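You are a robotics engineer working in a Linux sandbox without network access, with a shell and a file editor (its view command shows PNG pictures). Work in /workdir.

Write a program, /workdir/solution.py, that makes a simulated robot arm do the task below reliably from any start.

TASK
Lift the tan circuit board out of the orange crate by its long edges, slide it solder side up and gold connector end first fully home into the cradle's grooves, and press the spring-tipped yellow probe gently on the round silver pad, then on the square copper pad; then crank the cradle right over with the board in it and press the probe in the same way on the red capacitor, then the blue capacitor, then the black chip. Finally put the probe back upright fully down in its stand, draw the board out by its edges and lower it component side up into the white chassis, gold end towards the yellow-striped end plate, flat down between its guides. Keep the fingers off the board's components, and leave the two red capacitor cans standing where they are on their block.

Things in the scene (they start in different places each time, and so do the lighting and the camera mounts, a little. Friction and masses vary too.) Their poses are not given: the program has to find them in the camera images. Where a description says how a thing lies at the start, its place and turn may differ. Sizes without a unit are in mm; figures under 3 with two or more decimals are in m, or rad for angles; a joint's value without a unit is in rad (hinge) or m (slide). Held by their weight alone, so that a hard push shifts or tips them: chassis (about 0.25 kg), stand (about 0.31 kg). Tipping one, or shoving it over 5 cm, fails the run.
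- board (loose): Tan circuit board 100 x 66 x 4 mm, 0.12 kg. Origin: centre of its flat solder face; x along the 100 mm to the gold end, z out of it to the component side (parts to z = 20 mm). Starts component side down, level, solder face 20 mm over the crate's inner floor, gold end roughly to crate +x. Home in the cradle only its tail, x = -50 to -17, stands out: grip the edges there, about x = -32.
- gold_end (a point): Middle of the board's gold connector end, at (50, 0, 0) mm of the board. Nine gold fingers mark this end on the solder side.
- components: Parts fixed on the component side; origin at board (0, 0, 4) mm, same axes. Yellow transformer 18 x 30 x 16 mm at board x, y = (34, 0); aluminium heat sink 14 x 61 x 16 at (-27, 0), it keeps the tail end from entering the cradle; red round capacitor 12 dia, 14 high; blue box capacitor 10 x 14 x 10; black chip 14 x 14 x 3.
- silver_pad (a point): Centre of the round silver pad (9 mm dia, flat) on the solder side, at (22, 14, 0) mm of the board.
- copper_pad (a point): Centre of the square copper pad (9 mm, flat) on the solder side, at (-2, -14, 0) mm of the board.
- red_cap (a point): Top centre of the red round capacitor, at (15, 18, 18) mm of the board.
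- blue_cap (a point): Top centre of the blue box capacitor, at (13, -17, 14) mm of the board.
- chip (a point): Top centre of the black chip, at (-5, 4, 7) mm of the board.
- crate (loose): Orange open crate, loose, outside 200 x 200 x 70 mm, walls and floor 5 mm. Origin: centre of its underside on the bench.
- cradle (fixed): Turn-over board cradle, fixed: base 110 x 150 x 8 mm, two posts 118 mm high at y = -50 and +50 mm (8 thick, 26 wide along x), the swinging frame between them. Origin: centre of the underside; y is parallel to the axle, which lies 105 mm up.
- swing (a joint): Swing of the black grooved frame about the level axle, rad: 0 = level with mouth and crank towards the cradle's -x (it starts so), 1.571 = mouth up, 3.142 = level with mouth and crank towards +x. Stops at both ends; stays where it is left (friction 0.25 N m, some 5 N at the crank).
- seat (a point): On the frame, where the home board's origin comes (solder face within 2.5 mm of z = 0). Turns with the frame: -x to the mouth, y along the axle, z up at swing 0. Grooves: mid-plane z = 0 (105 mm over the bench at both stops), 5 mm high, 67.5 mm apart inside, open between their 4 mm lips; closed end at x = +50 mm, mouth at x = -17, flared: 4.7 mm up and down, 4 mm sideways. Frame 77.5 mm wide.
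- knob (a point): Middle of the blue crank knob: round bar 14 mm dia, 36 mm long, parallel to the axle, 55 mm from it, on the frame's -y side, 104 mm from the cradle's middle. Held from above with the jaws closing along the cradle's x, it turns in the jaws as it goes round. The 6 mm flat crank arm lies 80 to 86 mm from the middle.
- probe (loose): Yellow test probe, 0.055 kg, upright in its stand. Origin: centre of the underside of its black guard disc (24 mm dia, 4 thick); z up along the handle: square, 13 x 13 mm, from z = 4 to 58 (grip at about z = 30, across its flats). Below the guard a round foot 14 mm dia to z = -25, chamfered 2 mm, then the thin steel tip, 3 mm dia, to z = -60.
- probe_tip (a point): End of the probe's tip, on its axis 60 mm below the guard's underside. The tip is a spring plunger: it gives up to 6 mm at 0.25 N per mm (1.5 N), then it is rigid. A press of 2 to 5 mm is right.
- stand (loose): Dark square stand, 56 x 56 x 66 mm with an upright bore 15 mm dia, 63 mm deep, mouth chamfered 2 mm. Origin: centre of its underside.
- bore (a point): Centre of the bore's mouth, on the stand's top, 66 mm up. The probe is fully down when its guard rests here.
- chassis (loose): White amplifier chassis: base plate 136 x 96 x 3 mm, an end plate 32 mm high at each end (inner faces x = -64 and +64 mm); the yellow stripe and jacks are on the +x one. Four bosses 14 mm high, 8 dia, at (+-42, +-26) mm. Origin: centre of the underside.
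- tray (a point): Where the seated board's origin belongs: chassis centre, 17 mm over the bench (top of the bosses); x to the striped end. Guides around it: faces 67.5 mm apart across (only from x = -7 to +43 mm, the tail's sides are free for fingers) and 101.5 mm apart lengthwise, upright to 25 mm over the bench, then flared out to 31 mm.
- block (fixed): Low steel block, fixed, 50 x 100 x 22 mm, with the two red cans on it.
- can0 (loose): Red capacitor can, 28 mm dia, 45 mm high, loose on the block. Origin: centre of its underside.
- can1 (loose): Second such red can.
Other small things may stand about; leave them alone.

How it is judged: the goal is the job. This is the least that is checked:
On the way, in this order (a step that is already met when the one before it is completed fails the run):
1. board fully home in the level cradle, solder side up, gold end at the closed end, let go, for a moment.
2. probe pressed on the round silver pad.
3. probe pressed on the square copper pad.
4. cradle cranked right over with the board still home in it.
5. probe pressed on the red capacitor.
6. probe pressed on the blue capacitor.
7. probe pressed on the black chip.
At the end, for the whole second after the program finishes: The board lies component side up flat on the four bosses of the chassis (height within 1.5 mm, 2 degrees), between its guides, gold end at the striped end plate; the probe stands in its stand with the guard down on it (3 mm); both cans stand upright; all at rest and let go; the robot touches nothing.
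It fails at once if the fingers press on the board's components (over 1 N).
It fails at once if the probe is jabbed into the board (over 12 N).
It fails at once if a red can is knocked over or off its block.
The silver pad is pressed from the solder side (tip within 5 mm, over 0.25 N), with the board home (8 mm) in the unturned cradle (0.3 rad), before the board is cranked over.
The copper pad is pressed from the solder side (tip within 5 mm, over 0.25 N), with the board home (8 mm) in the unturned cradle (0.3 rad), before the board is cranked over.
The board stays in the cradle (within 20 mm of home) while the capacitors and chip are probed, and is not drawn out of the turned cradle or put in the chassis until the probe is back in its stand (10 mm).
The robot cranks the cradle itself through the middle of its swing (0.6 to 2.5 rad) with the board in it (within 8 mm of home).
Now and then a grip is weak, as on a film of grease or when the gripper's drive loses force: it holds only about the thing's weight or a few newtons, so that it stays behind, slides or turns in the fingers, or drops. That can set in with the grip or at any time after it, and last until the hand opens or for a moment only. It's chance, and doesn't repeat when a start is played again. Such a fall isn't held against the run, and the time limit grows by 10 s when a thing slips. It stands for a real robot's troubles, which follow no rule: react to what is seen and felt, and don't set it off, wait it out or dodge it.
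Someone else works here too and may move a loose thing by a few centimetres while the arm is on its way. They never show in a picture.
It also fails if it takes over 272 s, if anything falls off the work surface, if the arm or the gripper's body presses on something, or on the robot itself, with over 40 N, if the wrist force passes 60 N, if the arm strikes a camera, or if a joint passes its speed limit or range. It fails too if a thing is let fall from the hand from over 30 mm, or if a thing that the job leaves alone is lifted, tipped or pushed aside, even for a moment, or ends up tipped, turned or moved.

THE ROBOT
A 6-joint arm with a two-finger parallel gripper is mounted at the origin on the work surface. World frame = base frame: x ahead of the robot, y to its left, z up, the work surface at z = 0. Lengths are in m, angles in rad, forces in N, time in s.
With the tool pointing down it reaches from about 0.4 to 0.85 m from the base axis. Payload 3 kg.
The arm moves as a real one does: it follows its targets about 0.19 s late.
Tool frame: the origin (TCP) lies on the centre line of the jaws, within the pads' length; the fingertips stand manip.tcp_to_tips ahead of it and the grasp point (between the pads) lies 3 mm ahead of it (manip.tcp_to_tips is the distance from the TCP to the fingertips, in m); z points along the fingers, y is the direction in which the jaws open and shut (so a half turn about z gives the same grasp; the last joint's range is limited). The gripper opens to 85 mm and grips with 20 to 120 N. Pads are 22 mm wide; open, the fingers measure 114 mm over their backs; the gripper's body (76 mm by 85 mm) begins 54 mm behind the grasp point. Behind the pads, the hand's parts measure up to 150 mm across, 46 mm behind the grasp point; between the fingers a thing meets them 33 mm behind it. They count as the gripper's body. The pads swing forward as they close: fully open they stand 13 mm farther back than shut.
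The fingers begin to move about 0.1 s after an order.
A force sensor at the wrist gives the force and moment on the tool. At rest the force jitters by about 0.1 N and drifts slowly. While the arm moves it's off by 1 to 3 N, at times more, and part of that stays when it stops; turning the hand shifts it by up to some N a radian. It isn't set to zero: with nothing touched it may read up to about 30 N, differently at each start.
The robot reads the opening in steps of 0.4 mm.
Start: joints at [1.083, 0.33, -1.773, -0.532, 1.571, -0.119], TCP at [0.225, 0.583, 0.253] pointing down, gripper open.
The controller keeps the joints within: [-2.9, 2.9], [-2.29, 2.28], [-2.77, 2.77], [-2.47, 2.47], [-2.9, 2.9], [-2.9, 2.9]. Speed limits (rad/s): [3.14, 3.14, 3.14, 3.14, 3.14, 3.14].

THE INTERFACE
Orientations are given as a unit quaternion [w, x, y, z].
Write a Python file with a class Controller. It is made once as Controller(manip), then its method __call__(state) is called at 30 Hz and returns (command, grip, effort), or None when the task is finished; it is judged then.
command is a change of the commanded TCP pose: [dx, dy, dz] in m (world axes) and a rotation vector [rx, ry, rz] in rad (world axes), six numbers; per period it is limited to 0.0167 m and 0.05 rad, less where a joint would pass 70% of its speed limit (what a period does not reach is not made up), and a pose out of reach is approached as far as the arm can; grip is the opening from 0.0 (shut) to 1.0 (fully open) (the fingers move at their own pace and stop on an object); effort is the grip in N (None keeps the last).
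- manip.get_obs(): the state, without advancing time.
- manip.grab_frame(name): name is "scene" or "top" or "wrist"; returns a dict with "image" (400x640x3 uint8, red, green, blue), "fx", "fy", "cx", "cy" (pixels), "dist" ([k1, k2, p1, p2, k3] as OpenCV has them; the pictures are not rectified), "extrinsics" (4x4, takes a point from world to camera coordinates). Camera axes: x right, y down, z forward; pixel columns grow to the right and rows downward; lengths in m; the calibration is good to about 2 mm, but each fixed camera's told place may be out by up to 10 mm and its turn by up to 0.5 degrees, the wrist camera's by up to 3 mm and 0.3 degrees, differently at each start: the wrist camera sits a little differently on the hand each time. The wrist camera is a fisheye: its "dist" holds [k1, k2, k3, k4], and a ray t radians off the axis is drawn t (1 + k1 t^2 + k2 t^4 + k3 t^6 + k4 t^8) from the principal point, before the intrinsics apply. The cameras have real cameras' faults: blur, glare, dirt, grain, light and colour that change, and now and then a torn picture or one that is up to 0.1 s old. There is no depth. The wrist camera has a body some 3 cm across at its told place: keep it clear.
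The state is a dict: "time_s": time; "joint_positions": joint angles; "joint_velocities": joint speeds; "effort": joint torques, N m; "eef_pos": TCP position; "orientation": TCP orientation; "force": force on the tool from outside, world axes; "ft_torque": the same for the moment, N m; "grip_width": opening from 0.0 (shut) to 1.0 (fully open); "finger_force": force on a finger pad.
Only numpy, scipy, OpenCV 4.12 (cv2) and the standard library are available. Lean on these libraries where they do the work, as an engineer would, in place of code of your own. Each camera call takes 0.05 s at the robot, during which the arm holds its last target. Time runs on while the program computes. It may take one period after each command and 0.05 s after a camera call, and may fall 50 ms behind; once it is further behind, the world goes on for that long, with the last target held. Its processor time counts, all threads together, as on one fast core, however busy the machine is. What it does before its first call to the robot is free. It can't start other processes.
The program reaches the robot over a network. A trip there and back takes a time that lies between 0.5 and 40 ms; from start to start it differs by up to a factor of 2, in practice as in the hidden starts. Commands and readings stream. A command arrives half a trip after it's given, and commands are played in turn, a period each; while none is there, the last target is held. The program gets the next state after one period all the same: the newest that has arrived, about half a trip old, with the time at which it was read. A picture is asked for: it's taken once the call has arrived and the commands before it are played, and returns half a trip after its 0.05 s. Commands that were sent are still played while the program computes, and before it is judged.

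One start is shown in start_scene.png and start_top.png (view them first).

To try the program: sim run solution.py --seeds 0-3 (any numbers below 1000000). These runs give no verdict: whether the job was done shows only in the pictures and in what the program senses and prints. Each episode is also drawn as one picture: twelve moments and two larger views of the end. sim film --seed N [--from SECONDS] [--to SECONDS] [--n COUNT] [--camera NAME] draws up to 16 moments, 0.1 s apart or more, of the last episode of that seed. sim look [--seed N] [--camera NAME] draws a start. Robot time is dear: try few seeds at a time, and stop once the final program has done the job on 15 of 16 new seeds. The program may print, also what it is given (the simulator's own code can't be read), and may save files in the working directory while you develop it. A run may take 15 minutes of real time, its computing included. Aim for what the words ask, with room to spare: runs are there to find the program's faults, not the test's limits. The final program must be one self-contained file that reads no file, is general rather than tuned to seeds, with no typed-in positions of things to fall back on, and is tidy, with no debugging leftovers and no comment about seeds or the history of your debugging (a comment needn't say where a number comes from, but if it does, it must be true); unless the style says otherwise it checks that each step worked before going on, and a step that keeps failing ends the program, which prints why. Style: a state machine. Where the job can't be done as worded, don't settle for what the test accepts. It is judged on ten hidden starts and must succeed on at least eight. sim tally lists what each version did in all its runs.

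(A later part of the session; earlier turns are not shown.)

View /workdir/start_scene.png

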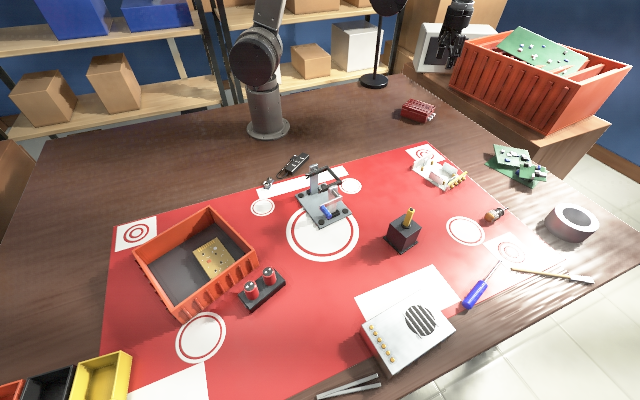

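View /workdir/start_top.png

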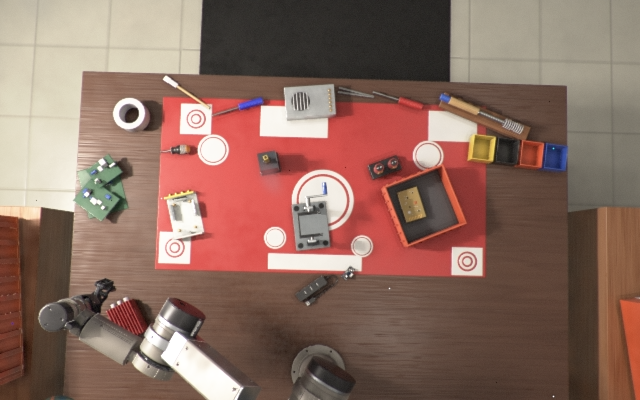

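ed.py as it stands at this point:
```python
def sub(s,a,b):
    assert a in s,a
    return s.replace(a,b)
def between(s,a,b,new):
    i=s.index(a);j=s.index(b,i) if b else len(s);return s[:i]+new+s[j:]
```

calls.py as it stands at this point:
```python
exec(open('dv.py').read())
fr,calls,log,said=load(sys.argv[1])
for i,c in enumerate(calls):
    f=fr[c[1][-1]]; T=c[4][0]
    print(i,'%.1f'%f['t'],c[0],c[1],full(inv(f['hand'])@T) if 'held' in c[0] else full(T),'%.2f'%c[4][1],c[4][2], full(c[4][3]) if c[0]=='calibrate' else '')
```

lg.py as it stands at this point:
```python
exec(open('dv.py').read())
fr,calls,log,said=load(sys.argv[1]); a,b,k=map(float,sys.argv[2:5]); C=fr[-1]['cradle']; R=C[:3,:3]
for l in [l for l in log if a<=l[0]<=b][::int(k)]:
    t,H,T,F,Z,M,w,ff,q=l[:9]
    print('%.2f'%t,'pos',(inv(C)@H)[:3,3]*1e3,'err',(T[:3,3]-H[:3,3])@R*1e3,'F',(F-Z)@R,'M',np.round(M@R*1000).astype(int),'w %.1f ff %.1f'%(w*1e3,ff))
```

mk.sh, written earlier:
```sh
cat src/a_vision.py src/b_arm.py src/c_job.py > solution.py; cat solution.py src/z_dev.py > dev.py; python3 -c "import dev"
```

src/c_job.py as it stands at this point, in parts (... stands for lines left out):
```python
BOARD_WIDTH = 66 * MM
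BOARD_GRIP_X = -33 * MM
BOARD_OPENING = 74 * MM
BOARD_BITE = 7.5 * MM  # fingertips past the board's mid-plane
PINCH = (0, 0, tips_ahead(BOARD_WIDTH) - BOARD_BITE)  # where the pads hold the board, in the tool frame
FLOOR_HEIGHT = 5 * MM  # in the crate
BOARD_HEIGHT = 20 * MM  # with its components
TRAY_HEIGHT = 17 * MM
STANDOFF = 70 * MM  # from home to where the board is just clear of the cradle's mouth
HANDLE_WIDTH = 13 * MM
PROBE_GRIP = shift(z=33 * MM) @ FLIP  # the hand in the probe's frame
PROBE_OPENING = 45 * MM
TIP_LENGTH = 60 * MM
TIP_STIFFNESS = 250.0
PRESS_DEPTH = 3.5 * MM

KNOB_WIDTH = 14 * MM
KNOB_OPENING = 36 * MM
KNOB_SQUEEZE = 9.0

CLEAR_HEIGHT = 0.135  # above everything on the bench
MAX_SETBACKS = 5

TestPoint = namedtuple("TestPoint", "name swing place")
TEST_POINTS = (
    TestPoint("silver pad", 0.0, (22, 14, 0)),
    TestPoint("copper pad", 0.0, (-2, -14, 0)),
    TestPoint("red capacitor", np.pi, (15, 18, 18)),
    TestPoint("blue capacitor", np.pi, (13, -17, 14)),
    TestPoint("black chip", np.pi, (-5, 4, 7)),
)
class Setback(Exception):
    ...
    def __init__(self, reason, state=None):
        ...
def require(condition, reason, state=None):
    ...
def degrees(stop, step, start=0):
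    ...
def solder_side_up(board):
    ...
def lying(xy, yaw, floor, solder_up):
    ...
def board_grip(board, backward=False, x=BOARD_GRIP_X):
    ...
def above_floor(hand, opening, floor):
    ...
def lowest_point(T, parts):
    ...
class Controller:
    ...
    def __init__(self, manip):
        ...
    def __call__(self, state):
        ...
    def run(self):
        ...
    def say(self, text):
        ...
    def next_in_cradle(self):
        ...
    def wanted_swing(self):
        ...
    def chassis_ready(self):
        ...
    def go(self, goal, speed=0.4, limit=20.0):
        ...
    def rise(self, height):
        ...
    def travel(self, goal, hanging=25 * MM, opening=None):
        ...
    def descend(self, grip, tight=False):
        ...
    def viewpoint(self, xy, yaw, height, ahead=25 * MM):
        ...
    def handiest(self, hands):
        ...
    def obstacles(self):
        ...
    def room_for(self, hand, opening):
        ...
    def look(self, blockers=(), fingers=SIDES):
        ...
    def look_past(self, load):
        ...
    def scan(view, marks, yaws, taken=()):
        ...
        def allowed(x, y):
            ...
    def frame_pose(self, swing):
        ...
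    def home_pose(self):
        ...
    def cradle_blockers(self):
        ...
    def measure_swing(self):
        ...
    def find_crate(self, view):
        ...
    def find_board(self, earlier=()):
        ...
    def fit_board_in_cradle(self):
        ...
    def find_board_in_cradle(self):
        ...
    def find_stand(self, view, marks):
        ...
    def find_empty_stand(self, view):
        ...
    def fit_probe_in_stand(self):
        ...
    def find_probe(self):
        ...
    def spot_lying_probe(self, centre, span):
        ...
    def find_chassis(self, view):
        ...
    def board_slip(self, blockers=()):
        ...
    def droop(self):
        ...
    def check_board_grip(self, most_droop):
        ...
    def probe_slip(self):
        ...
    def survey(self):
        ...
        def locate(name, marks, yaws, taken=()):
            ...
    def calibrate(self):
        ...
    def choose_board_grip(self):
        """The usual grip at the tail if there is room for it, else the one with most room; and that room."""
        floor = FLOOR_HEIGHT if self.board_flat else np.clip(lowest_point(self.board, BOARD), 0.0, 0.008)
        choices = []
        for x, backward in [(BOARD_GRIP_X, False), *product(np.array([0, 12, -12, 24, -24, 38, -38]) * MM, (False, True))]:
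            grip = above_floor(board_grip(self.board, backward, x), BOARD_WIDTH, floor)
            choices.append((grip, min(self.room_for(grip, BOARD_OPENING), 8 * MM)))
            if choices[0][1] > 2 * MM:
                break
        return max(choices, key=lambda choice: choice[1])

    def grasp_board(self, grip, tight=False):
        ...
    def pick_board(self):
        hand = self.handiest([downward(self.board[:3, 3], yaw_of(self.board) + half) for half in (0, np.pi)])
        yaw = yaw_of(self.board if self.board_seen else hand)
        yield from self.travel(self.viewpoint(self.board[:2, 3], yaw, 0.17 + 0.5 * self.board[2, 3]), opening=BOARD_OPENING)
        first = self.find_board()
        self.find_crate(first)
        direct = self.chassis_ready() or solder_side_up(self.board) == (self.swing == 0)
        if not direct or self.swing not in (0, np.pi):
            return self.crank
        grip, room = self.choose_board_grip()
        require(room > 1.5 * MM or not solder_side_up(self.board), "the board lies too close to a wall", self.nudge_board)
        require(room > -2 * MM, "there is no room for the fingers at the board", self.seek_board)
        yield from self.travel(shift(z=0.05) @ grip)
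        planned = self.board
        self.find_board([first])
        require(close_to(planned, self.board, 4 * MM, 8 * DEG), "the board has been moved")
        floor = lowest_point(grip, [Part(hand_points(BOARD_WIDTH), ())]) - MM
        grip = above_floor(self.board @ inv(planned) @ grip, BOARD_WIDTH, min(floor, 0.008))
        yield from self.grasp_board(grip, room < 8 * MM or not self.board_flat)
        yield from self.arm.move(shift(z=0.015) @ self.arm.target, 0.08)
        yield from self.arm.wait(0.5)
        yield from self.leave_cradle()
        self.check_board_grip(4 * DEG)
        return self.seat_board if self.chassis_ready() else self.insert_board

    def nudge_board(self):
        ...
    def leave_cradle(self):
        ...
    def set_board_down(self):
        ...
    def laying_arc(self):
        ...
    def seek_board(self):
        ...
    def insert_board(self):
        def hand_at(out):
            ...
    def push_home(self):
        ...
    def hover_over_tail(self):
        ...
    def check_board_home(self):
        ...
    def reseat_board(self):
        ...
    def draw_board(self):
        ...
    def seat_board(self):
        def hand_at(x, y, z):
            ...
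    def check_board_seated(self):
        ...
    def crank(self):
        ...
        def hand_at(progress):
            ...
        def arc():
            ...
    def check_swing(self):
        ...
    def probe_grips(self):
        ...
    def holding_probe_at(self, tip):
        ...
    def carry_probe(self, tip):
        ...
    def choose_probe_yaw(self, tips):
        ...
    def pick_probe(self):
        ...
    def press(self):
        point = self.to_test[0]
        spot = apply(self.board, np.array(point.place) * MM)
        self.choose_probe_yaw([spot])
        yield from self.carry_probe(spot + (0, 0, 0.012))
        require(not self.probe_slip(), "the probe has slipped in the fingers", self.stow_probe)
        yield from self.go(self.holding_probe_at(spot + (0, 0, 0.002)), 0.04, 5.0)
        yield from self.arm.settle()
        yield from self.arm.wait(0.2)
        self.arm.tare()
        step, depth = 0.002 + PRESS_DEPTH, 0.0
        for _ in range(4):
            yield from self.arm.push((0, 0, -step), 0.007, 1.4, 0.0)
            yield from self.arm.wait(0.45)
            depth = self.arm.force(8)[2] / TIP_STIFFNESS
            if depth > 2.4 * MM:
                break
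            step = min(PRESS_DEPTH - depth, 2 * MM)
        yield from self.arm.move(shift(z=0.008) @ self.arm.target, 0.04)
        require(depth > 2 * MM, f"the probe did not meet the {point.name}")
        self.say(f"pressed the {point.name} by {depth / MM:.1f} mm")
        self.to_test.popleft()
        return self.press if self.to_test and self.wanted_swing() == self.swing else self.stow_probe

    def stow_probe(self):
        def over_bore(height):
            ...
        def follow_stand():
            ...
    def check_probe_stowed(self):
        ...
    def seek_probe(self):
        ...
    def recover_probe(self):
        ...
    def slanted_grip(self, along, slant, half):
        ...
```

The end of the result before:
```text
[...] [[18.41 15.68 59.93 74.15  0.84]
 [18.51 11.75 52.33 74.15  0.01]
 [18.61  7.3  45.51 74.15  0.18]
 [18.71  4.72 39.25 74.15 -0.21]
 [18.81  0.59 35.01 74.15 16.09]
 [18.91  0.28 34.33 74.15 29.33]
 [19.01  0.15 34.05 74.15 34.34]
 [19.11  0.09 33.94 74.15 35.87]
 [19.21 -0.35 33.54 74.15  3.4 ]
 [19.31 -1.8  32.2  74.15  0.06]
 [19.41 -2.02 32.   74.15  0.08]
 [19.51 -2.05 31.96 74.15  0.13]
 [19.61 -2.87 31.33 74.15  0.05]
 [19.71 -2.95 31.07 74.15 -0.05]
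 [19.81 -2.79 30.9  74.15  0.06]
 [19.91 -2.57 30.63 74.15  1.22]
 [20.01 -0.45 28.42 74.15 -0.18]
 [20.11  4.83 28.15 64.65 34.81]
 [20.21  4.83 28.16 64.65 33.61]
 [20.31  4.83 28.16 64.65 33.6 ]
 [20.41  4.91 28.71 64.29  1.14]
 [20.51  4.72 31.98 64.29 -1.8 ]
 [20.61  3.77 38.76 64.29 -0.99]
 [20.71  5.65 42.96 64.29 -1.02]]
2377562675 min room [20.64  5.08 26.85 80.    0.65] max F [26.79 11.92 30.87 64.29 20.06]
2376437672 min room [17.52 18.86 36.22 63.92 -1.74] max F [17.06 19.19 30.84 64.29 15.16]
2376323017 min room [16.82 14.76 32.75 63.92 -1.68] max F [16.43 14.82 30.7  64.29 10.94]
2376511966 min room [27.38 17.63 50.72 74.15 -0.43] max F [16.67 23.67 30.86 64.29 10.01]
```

```bash
cd /workdir && python - <<'E'
from ed import *
s=open('src/c_job.py').read()
s=sub(s,"if choices[0][1] > 2 * MM:","if choices[0][1] > HAND_MARGIN:")
s=sub(s,"require(room > 1.5 * MM or not","require(room > HAND_MARGIN or not")
s=sub(s,"CLEAR_HEIGHT = 0.135  # above everything on the bench\n","CLEAR_HEIGHT = 0.135  # above everything on the bench\nHAND_MARGIN = 3 * MM\n")
s=sub(s,"step, depth = 0.002 + PRESS_DEPTH, 0.0","step, depth = 0.0015 + PRESS_DEPTH, 0.0")
s=sub(s,"if depth > 2.4 * MM:","if depth > 2.5 * MM:")
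open('src/c_job.py','w').write(s)
E
sh mk.sh
cat > inj.py <<'E'

import os as _os
class Controller(Controller):
    """plan: (first state after calibrate or None, state, nth, delay, extra opening mm, ticks, stop state, stop nth)"""
    def __init__(s, m):
        super().__init__(m)
        for i, p in enumerate(PLANS):
            try: _os.mkdir('q/%d' % i); s.plan = p; break
            except OSError: pass
        print('PLAN', s.plan); s.seen = Counter(); s.t0 = None; s.left = s.plan[5]; s.stop = False; s.w = None
    def calibrate(s):
        nxt = yield from super().calibrate()
        if s.plan[0] == 'probe':
            s.board = s.home_pose(); s.in_cradle = True; return s.pick_probe
        if s.plan[0] == 'noprobe': s.to_test.clear()
        return nxt
    def say(s, t):
        super().say(t); s.seen[t] += 1
        if t == s.plan[1] and s.seen[t] == s.plan[2]: s.t0 = s.arm.state['time_s'] + s.plan[3]
        if t == s.plan[6] and s.seen[t] >= s.plan[7] and s.left < s.plan[5]: s.stop = True
    def __call__(s, st):
        r = super().__call__(st)
        if s.stop and r:
            with open(s.tag + '.pkl', 'ab') as f: _pk.dump((s.frames[s.savedn:], _calls[s.savedc:], s.log[s.savedl:], s.said[s.saved:]), f)
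            return None
        if r and s.t0 and st['time_s'] > s.t0 and s.left > 0:
            if s.w is None: s.w = s.arm.width; print('INJECT', st['time_s'], s.arm.hand[:3, 3])
            s.left -= 1
            return r[0], (s.w + s.plan[4] * MM) / FULL_OPENING, r[2]
        return r
E
cat > ex.sh <<'E'
# usage: sh ex.sh seeds "PLANS"
rm -rf q; mkdir q; cp dev.py exp.py; echo "PLANS = $2" >> exp.py; cat inj.py >> exp.py
sim run exp.py --seeds $1 2>&1
E
sh ex.sh 8,9,10,7 "[('probe','press',1,1.4,6,9,'press',2),('probe','press',1,0.7,6,9,'press',2),(None,'insert_board',1,1.2,6,9,'pick_probe',1),(None,'insert_board',1,2.6,6,9,'pick_probe',1)]"
```

```text
seed 8: ran (65.92 s, 1.6 s of it while the program computed)
  peaks (forces smoothed over 0.04 s; joint_speed as a share of its limit): {'wrist_N': 11.59, 'joint_speed': 0.53}
  printed:
    PLAN (None, 'insert_board', 1, 2.6, 6, 9, 'pick_probe', 1)
       0.0 s  survey
    data/run_2763056057
       0.2 s  calibrate
      10.8 s  pick_board
      17.7 s  insert_board
    INJECT 20.3167 [ 0.49 -0.06  0.23]
      20.8 s  insert_board: the thing slipped out of the fingers
      20.8 s  seek_board
      24.8 s  pick_board
      38.5 s  pick_board: the board is not held by its tail
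      38.5 s  set_board_down
      45.6 s  pick_board
      54.7 s  insert_board
      63.3 s  check_board_home
      64.4 s  pick_probe
seed 9: ran (48.27 s, 0.97 s of it while the program computed)
  peaks (forces smoothed over 0.04 s; joint_speed as a share of its limit): {'wrist_N': 8.15, 'joint_speed': 0.57}
  printed:
    PLAN (None, 'insert_board', 1, 1.2, 6, 9, 'pick_probe', 1)
       0.0 s  survey
    data/run_2762473702
       0.2 s  calibrate
      10.4 s  pick_board
      16.6 s  insert_board
    INJECT 17.8417 [0.44 0.4  0.21]
      18.3 s  insert_board: the thing slipped out of the fingers
      18.3 s  seek_board
      21.7 s  pick_board
      33.2 s  insert_board
      45.7 s  check_board_home
      46.8 s  pick_probe
seed 10: ran (67.26 s, 2.13 s of it while the program computed)
  peaks (forces smoothed over 0.04 s; joint_speed as a share of its limit): {'wrist_N': 17.18, 'joint_speed': 0.49}
  printed:
    PLAN ('probe', 'press', 1, 1.4, 6, 9, 'press', 2)
       0.0 s  survey
    data/run_2762435657
       0.2 s  calibrate
      11.0 s  pick_probe
      17.0 s  press
    INJECT 18.4417 [0.6  0.06 0.23]
      18.9 s  press: the thing slipped out of the fingers
      18.9 s  seek_probe
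      24.9 s  recover_probe
      34.8 s  stow_probe
      43.8 s  stow_probe: the probe stopped 26 mm short of its seat
      43.8 s  stow_probe
      49.8 s  stow_probe: the probe stopped 26 mm short of its seat
      49.8 s  stow_probe
      58.2 s  check_probe_stowed
      60.9 s  pick_probe
      65.9 s  press
seed 7: ran (27.33 s, 0.83 s of it while the program computed)
  peaks (forces smoothed over 0.04 s; joint_speed as a share of its limit): {'wrist_N': 4.71, 'joint_speed': 0.43}
  printed:
    PLAN ('probe', 'press', 1, 0.7, 6, 9, 'press', 2)
       0.0 s  survey
    data/run_2762442714
       0.2 s  calibrate
      10.6 s  pick_probe
      17.1 s  press
    INJECT 17.7917 [ 0.68 -0.21  0.21]
      18.3 s  press: the thing slipped out of the fingers
      18.3 s  seek_probe
      20.9 s  pick_probe
      26.0 s  press
seed 7 drawn, picture: /workdir/pics/film_37_7.png
seed 8 drawn, picture: /workdir/pics/film_37_8.png
seed 9 drawn, picture: /workdir/pics/film_37_9.png
seed 10 drawn, picture: /workdir/pics/film_37_10.png
4 run
```

View /workdir/pics/film_37_10.png

```bash
cd /workdir && python calls.py 2762435657 | tail -50; python lg.py 2762435657 40 44 5; python - <<'E'
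exec(open('dv.py').read())
fr,calls,log,said=load('2762435657')
print([(i,round(f['t'],1),f['who']) for i,f in enumerate(fr)])
E
```

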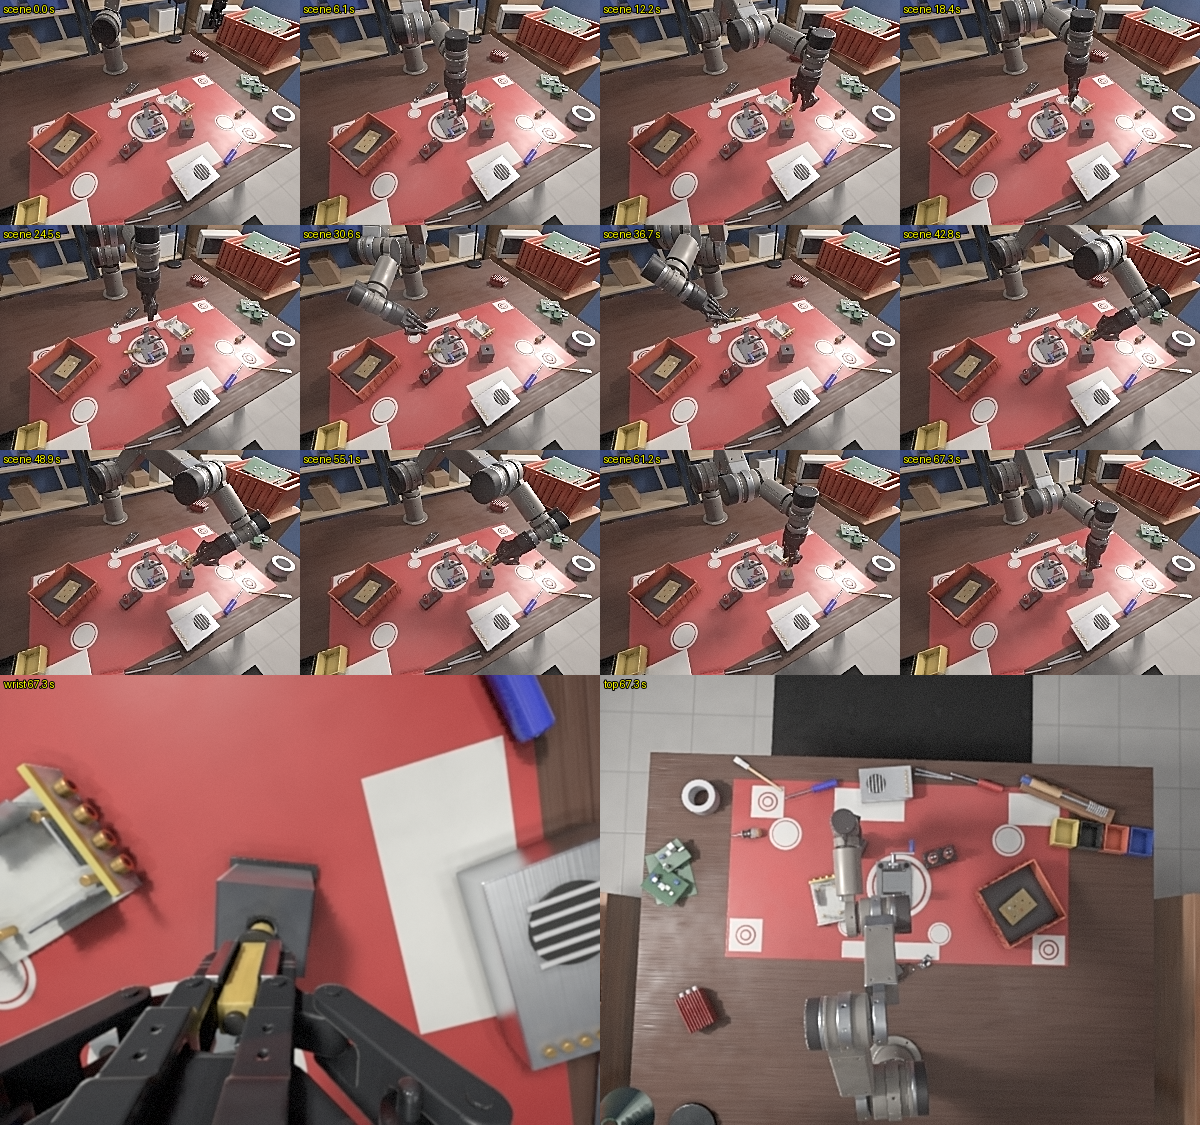

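```text
18 22.5 find_empty_stand [8] (663.2 143.4 0.0 r [ 0.    0.   67.83]) 0.94 109 
19 22.5 find_empty_stand [8] (663.2 143.4 0.0 r [ 0.    0.   67.83]) 0.94 109 
20 27.7 recover_probe [10, 11] (533.3 -59.2 14.3 r [-177.22  -83.56 -108.76]) 0.89 152 
21 27.7 recover_probe [10, 11] (533.3 -59.2 14.3 r [-174.62  -83.44 -111.35]) 0.89 152 
22 27.7 recover_probe [10, 11] (533.3 -59.2 14.4 r [-176.87  -83.51 -109.13]) 0.89 152 
23 27.7 recover_probe [10, 11] (533.3 -59.2 14.2 r [-169.46  -83.34 -116.58]) 0.89 153 
24 27.7 recover_probe [10, 11] (533.3 -59.2 14.3 r [-168.42  -83.25 -117.62]) 0.88 153 
25 27.7 recover_probe [10, 11] (530.6 -56.4 36.7 r [-166.94  -85.35 -118.98]) 0.46 86 
26 27.7 recover_probe [10, 11] (529.8 -55.6 43.1 r [-179.4   -82.92 -106.03]) 0.42 80 
27 27.7 recover_probe [10, 11] (529.0 -54.9 49.3 r [-148.46  -87.04 -137.76]) 0.41 81 
28 27.7 recover_probe [10, 11] (527.3 -52.6 65.1 r [-169.06  -81.5  -116.53]) 0.24 47 
29 27.7 recover_probe [10, 11] (527.3 -51.4 69.6 r [-142.55  -78.05 -144.13]) 0.26 53 
30 27.7 recover_probe [10, 11] (525.5 -51.6 68.0 r [ 41.36 -83.43  30.32]) 0.22 47 
31 27.7 recover_probe [10, 11] (526.0 -53.7 68.3 r [-14.25 -62.94  84.19]) 0.22 52 
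32 27.7 recover_probe [10, 11] (525.5 -48.2 90.3 r [-36.18 -80.17 104.4 ]) 0.14 34 
33 27.7 recover_probe [10, 11] (525.7 -46.7 100.0 r [  2.05 -83.97  69.62]) 0.14 34 
34 27.7 recover_probe [10, 11] (525.7 -47.0 99.1 r [ 16.12 -83.31  53.05]) 0.13 32 
35 27.7 recover_probe [10, 11] (524.9 -44.8 106.3 r [-44.37 -86.53 115.12]) 0.10 24 
36 27.7 recover_probe [10, 11] (523.7 -45.3 113.6 r [ 31.12 -70.03  34.9 ]) 0.12 33 
37 27.7 recover_probe [10, 11] (523.1 -41.6 127.9 r [-43.27 -88.43 110.88]) 0.08 20 
38 27.7 recover_probe [10, 11] (523.5 -41.9 133.3 r [-39.72 -81.95 111.92]) 0.17 43 
39 39.8 probe_slip [13] (664.0 143.4 200.3 r [-0.1   0.03 74.06]) 0.59 87 
40 39.8 probe_slip [13] (663.9 142.3 199.9 r [ 0.33  1.51 73.21]) 0.85 123 
41 41.1 probe_slip [14] (663.7 143.4 137.9 r [-0.05  0.1  74.07]) 0.56 83 
42 41.1 probe_slip [14] (663.7 142.3 137.5 r [ 0.33  1.27 73.15]) 0.88 126 
43 45.7 probe_slip [15] (663.4 144.5 200.3 r [-0.03  0.03 74.21]) 0.57 85 
44 45.7 probe_slip [15] (663.4 143.4 199.9 r [ 0.39  1.55 73.36]) 0.83 121 
45 47.1 probe_slip [16] (663.6 143.4 137.7 r [ 0.    0.06 74.16]) 0.59 87 
46 47.1 probe_slip [16] (663.5 142.3 137.3 r [ 0.38  1.3  73.25]) 0.88 126 
47 51.7 probe_slip [17] (663.4 144.4 200.2 r [ 0.02  0.   74.24]) 0.57 84 
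48 51.7 probe_slip [17] (663.3 143.3 199.7 r [ 0.43  1.55 73.43]) 0.84 122 
49 53.3 probe_slip [18] (663.6 143.5 138.1 r [-0.05  0.02 74.24]) 0.87 126 
50 53.3 probe_slip [18] (663.4 142.9 137.8 r [ 0.07  0.52 73.63]) 0.88 127 
51 60.9 fit_probe_in_stand [19] (662.5 141.6 0.0 r [ 0.    0.   67.89]) 0.98 89 
52 60.9 fit_probe_in_stand [19] (662.6 142.1 66.0 r [ 0.    0.   75.04]) 0.90 64 
53 60.9 fit_probe_in_stand [19] (662.6 142.1 66.0 r [ 0.    0.   75.52]) 0.90 64 
54 60.9 fit_probe_in_stand [19] (662.6 142.0 66.0 r [ 0.    0.   77.68]) 0.88 63 
55 60.9 fit_probe_in_stand [19] (662.5 142.1 66.0 r [  0.     0.   112.51]) 0.50 36 
56 61.7 fit_probe_in_stand [20] (662.5 141.5 0.0 r [ 0.    0.   67.84]) 0.99 93 
57 61.7 fit_probe_in_stand [20] (662.6 142.0 66.0 r [ 0.    0.   75.45]) 0.92 59 
58 61.7 fit_probe_in_stand [20] (662.6 142.0 66.0 r [ 0.    0.   75.98]) 0.92 59 
59 61.7 fit_probe_in_stand [20] (662.6 142.0 66.0 r [ 0.    0.   77.81]) 0.94 60 
60 61.7 fit_probe_in_stand [20] (662.6 142.0 66.0 r [  0.     0.   164.65]) 0.94 60 
61 62.7 fit_probe_in_stand [21] (662.5 141.7 0.0 r [ 0.    0.   67.85]) 0.96 91 
62 62.7 fit_probe_in_stand [21] (662.5 142.1 66.0 r [ 0.    0.   73.56]) 0.82 66 
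63 62.7 fit_probe_in_stand [21] (662.5 142.1 66.0 r [ 0.    0.   73.74]) 0.82 66 
64 62.7 fit_probe_in_stand [21] (662.8 141.7 66.0 r [ 0.    0.   95.57]) 0.58 45 
65 62.7 fit_probe_in_stand [21] (662.0 142.2 66.0 r [  0.     0.   139.67]) 0.45 36 
66 65.9 probe_slip [22] (662.7 142.3 93.1 r [-0.07  0.12 73.58]) 0.78 84 
67 65.9 probe_slip [22] (662.3 142.0 92.1 r [ 0.07  0.16 73.67]) 0.78 83 
40.02 pos [ 138.01 -125.57  240.55] err [-0.12  0.52 -0.98] F [-0.45  0.03 -0.35] M [-439  397  761] w 11.3 ff 49.4
40.18 pos [ 138.04 -125.6   241.44] err [ -0.15   0.55 -21.19] F [-0.55  0.51  1.03] M [-387  472  741] w 11.3 ff 49.4
40.35 pos [ 138.13 -125.92  226.48] err [ -0.24   0.88 -34.81] F [ 0.42 -0.23 -0.3 ] M [-426  420  781] w 11.3 ff 49.4
40.52 pos [ 138.13 -125.94  201.51] err [ -0.25   0.89 -24.52] F [-1.12  0.41  0.47] M [-435  381  761] w 11.3 ff 49.4
40.68 pos [ 138.08 -125.76  183.51] err [-0.2   0.71 -6.52] F [-0.47  0.11  0.1 ] M [-451  367  771] w 11.3 ff 49.4
40.85 pos [ 138.04 -125.59  178.48] err [-0.15  0.54 -1.49] F [-0.38  0.14 -0.54] M [-444  387  786] w 11.3 ff 49.4
41.02 pos [ 138.   -125.49  177.37] err [-0.12  0.44 -0.38] F [-0.15  0.3  -0.57] M [-433  398  782] w 11.3 ff 49.4
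41.25 pos [ 137.99 -125.41  176.98] err [-0.1   0.36 -2.52] F [-0.49  0.2  -0.43] M [-441  395  765] w 11.3 ff 49.4
41.42 pos [ 137.99 -125.43  175.04] err [-0.11  0.39 -6.05] F [-0.29  0.59 -0.25] M [-429  410  762] w 11.3 ff 49.4
41.58 pos [ 137.96 -125.32  170.31] err [-0.07  0.27 -1.32] F [-0.97 -0.01 -0.93] M [-443  394  774] w 11.3 ff 49.4
41.75 pos [ 137.96 -125.36  169.07] err [-0.08  0.31 -0.08] F [-0.47  0.17 -0.74] M [-438  391  774] w 11.3 ff 49.4
41.92 pos [ 137.98 -125.38  168.85] err [-0.1   0.34 -2.39] F [-0.05  0.19  0.29] M [-418  401  765] w 11.3 ff 49.4
42.08 pos [ 137.98 -125.38  167.01] err [-0.1   0.33 -3.71] F [0.51 0.27 0.51] M [-446  397  783] w 11.3 ff 49.4
42.25 pos [ 137.97 -125.36  164.04] err [-0.08  0.31 -3.89] F [0.54 0.01 0.05] M [-451  405  770] w 11.3 ff 49.4
42.42 pos [ 137.97 -125.35  160.9 ] err [-0.09  0.3  -3.91] F [0.6  0.17 0.55] M [-431  382  781] w 11.3 ff 49.4
42.58 pos [ 137.97 -125.33  157.97] err [-0.09  0.28 -0.98] F [-0.19 -0.12  0.06] M [-452  402  772] w 11.3 ff 49.4
42.75 pos [ 137.97 -125.35  157.03] err [-0.08  0.3  -3.18] F [0.28 0.22 0.18] M [-445  379  770] w 11.3 ff 49.4
42.92 pos [ 137.99 -125.42  154.75] err [-0.11  0.38 -8.76] F [0.3  0.24 0.25] M [-437  401  770] w 11.3 ff 49.4
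43.08 pos [ 137.96 -125.33  147.9 ] err [-0.08  0.28 -9.77] F [0.55 0.53 0.16] M [-438  398  759] w 11.3 ff 49.4
43.25 pos [ 137.96 -125.32  140.21] err [-0.08  0.27 -5.22] F [ 0.49 -0.12  0.56] M [-442  385  773] w 11.3 ff 49.4
43.42 pos [ 137.93 -125.26  135.72] err [-0.05  0.22 -0.73] F [0.24 0.13 0.16] M [-445  384  766] w 11.3 ff 49.4
43.58 pos [ 137.97 -125.37  134.77] err [-0.09  0.32 -3.84] F [0.47 0.33 0.83] M [-440  401  775] w 11.3 ff 49.4
43.75 pos [ 137.96 -125.34  131.81] err [-0.08  0.29 -4.94] F [-0.23 -0.19  0.62] M [-434  411  771] w 11.3 ff 49.4
43.92 pos [ 138.21 -126.52  130.68] err [-0.36  0.68 11.69] F [ 0.78  2.21 13.11] M [ 609 2232  403] w 11.3 ff 50.3
[(0, 0.2, 'run'), (1, 5.6, 'calibrate'), (2, 8.4, 'calibrate'), (3, 11.0, 'calibrate'), (4, 12.4, 'fit_probe_in_stand'), (5, 13.9, 'fit_probe_in_stand'), (6, 17.0, 'probe_slip'), (7, 22.5, 'fit_probe_in_stand'), (8, 22.5, 'seek_probe'), (9, 24.9, 'spot_lying_probe'), (10, 26.4, 'recover_probe'), (11, 27.7, 'recover_probe'), (12, 27.7, 'spot_lying_probe'), (13, 39.8, 'probe_slip'), (14, 41.1, 'probe_slip'), (15, 45.7, 'probe_slip'), (16, 47.1, 'probe_slip'), (17, 51.7, 'probe_slip'), (18, 53.3, 'probe_slip'), (19, 60.9, 'fit_probe_in_stand'), (20, 61.7, 'fit_probe_in_stand'), (21, 62.7, 'fit_probe_in_stand'), (22, 65.9, 'probe_slip')]
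```

```bash
cd /workdir && cat > ps.py <<'E'
exec(open('dv.py').read())
for id in sys.argv[1:]:
    fr,calls,log,said=load(id); cs=[c for c in calls if c[0]=='probe_slip']; out=[]
    seen={}
    for c in cs: seen.setdefault(c[1][0],[]).append(c)
    for k,(a,b,*_) in seen.items():
        tip=(0,0,-.06); d=(apply(b[4][0],tip)-apply(a[3],tip))@a[3][:3,:3]*1e3
        out.append('%.2f/%+.2f %s'%(b[4][1],b[4][1]-a[4][1],np.round(d,1)))
    print(id,' | '.join(out))
E
python ps.py 2377562675 2376437672 2376323017 2376511966 2762435657
sh ex.sh 11,12,13,14 "[('noprobe','seat_board',1,1.0,6,9,'xx',1),('noprobe','seat_board',1,2.4,6,9,'xx',1),(None,'press',1,3.0,6,9,'press',3),('noprobe','crank',1,6.5,18,30,'xx',1)]"
```

```text
2377562675 0.65/+0.09 [ 1.3 -1.   3.9] | 0.66/+0.09 [ 1.5 -1.   3.3] | 0.65/+0.05 [ 1.9 -0.6  1.9] | 0.71/+0.13 [ 1.4 -0.6  3. ] | 0.75/-0.00 [ 0.5 -0.2  1.8] | 0.75/+0.09 [-1.1  0.2 -0.6] | 0.69/+0.08 [-1.3  0.  -1.2] | 0.67/+0.10 [1.  0.  0.5] | 0.70/+0.06 [ 1.1  0.2 -0.7] | 0.73/+0.02 [-1.1  0.1 -0.6] | 0.78/+0.09 [0.7 0.1 1. ]
2376437672 0.67/+0.13 [-1.  -0.1 -1.5] | 0.79/+0.11 [-0.6  0.1 -1.5] | 0.81/+0.12 [-1.4 -0.2 -1.2] | 0.74/+0.12 [-0.9 -0.  -1.8] | 0.69/+0.11 [-1.  -0.1 -1.5] | 0.72/+0.04 [ 0.3 -0.   2.2] | 0.70/-0.03 [-0.4  0.1  0.8] | 0.71/+0.02 [-0.6  0.   0.7] | 0.79/+0.04 [-0.5  0.1  0.9] | 0.68/-0.04 [-0.2  0.1  1.2] | 0.68/-0.05 [-0.2  0.   1.3]
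2376323017 0.87/+0.04 [-0.3  0.2 -0.7] | 0.81/+0.03 [-1.1 -0.3  1.7] | 0.84/+0.04 [-0.4  0.  -0.3] | 0.87/+0.05 [-0.7  0.3 -1.5] | 0.88/+0.06 [-0.8  0.2 -1.5] | 0.61/+0.04 [ 0.  -0.4  2.5] | 0.59/+0.03 [-0.7 -0.1  1.3] | 0.62/-0.01 [-0.5 -0.2  1.7] | 0.61/+0.03 [-0.1 -0.1  1.4] | 0.59/+0.06 [-0.2 -0.4  2.5] | 0.63/+0.03 [-0.  -0.4  2.7]
2376511966 0.78/+0.06 [-0.7  0.4 -1.9] | 0.81/+0.07 [-0.4  0.4 -1.3] | 0.75/+0.03 [-1.2 -0.3  0.7] | 0.79/+0.05 [-0.7  0.1 -0.4] | 0.81/+0.05 [-0.6  0.4 -1.8] | 0.78/+0.17 [-1.6  0.2 -3.5] | 0.74/+0.04 [-0.1  0.2 -0.4] | 0.74/+0.06 [ 0.2  0.1 -0.1] | 0.74/+0.11 [ 0.4  0.4 -2.2] | 0.78/+0.06 [-0.   0.2 -1.2] | 0.73/+0.02 [-0.1  0.2 -0.3] | 0.73/+0.02 [-0.1  0.1 -0.2]
2762435657 0.75/+0.06 [-0.2  0.2 -0.6] | 0.85/+0.26 [-2.8  0.2 -0.8] | 0.88/+0.31 [-2.5  0.1 -0.7] | 0.83/+0.26 [-2.8  0.2 -0.7] | 0.88/+0.29 [-2.6  0.1 -0.7] | 0.84/+0.27 [-2.9  0.1 -0.8] | 0.88/+0.01 [-1.2  0.2 -0.2] | 0.78/-0.00 [-0.7  0.4 -1.7]
seed 11: ran (128.92 s, 3.03 s of it while the program computed)
  peaks (forces smoothed over 0.04 s; joint_speed as a share of its limit): {'wrist_N': 20.59, 'joint_speed': 0.5}
  printed:
    PLAN ('noprobe', 'seat_board', 1, 1.0, 6, 9, 'xx', 1)
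       0.0 s  survey
    data/run_2956003095
       0.2 s  calibrate
      11.4 s  pick_board
      18.2 s  insert_board
      28.9 s  check_board_home
      30.0 s  crank
      41.5 s  check_swing
      44.1 s  check_board_home
      46.7 s  draw_board
      52.0 s  seat_board
    INJECT 53.0667 [0.57 0.08 0.22]
      53.6 s  seat_board: the thing slipped out of the fingers
      53.6 s  seek_board
      56.9 s  pick_board
      59.9 s  crank
      70.7 s  check_swing
      73.3 s  pick_board
      81.4 s  insert_board
      92.0 s  check_board_home
      93.1 s  crank
     104.8 s  check_swing
     107.4 s  check_board_home
     110.0 s  draw_board
     115.2 s  seat_board
     125.9 s  check_board_seated
     127.6 s  done
seed 12: ran (152.91 s, 2.47 s of it while the program computed)
  peaks (forces smoothed over 0.04 s; joint_speed as a share of its limit): {'wrist_N': 34.27, 'joint_speed': 0.58}
  printed:
    PLAN ('noprobe', 'seat_board', 1, 2.4, 6, 9, 'xx', 1)
       0.0 s  survey
    data/run_2956250310
       0.2 s  calibrate
      11.2 s  pick_board
      20.3 s  insert_board
      29.0 s  check_board_home
      30.2 s  crank
      41.4 s  check_swing
      44.0 s  check_board_home
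      46.6 s  draw_board
      51.9 s  seat_board
    INJECT 54.3333 [ 0.49 -0.14  0.23]
      54.8 s  seat_board: the thing slipped out of the fingers
      54.8 s  seek_board
      59.3 s  pick_board
      63.6 s  crank
      74.8 s  check_swing
      77.5 s  pick_board
      90.0 s  pick_board: the board is not held by its tail
      90.0 s  set_board_down
      97.2 s  pick_board
     106.2 s  insert_board
     115.2 s  check_board_home
     116.4 s  crank
     127.6 s  check_swing
     130.3 s  check_board_home
     132.9 s  draw_board
     138.0 s  seat_board
     150.0 s  check_board_seated
     151.6 s  done
seed 13: ran (74.95 s, 1.21 s of it while the program computed)
  peaks (forces smoothed over 0.04 s; joint_speed as a share of its limit): {'wrist_N': 51.09, 'joint_speed': 0.56}; upsets: ['chassis was moved 32 mm at 7.1 s']
  printed:
    PLAN ('noprobe', 'crank', 1, 6.5, 18, 30, 'xx', 1)
       0.0 s  survey
    data/run_2956403504
       0.2 s  calibrate
      11.7 s  pick_board
      18.6 s  insert_board
      29.7 s  check_board_home
      30.8 s  crank
    INJECT 37.275 [ 0.65 -0.21  0.12]
      38.4 s  check_swing
      40.4 s  check_swing: the cradle stands at 0.87 rad
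      40.4 s  crank
      49.6 s  check_swing
      52.2 s  check_board_home
      54.8 s  draw_board
      60.0 s  seat_board
      72.1 s  check_board_seated
      73.6 s  done
seed 14: ran (66.27 s, 1.42 s of it while the program computed)
  peaks (forces smoothed over 0.04 s; joint_speed as a share of its limit): {'wrist_N': 8.2, 'joint_speed': 0.51}
  printed:
    PLAN (None, 'press', 1, 3.0, 6, 9, 'press', 3)
       0.0 s  survey
    data/run_2956305232
       0.2 s  calibrate
      11.5 s  pick_board
      23.1 s  insert_board
      35.1 s  check_board_home
      36.2 s  pick_probe
      42.8 s  press
    INJECT 45.7917 [ 0.56 -0.09  0.21]
      48.0 s  pressed the silver pad by 16.2 mm
      48.0 s  press
      49.4 s  press: the probe has slipped in the fingers
      49.4 s  stow_probe
      58.8 s  check_probe_stowed
      59.9 s  pick_probe
      64.9 s  press
seed 11 drawn, picture: /workdir/pics/film_41_11.png
seed 12 drawn, picture: /workdir/pics/film_41_12.png
seed 13 drawn, picture: /workdir/pics/film_41_13.png
seed 14 drawn, picture: /workdir/pics/film_41_14.png
4 run
```

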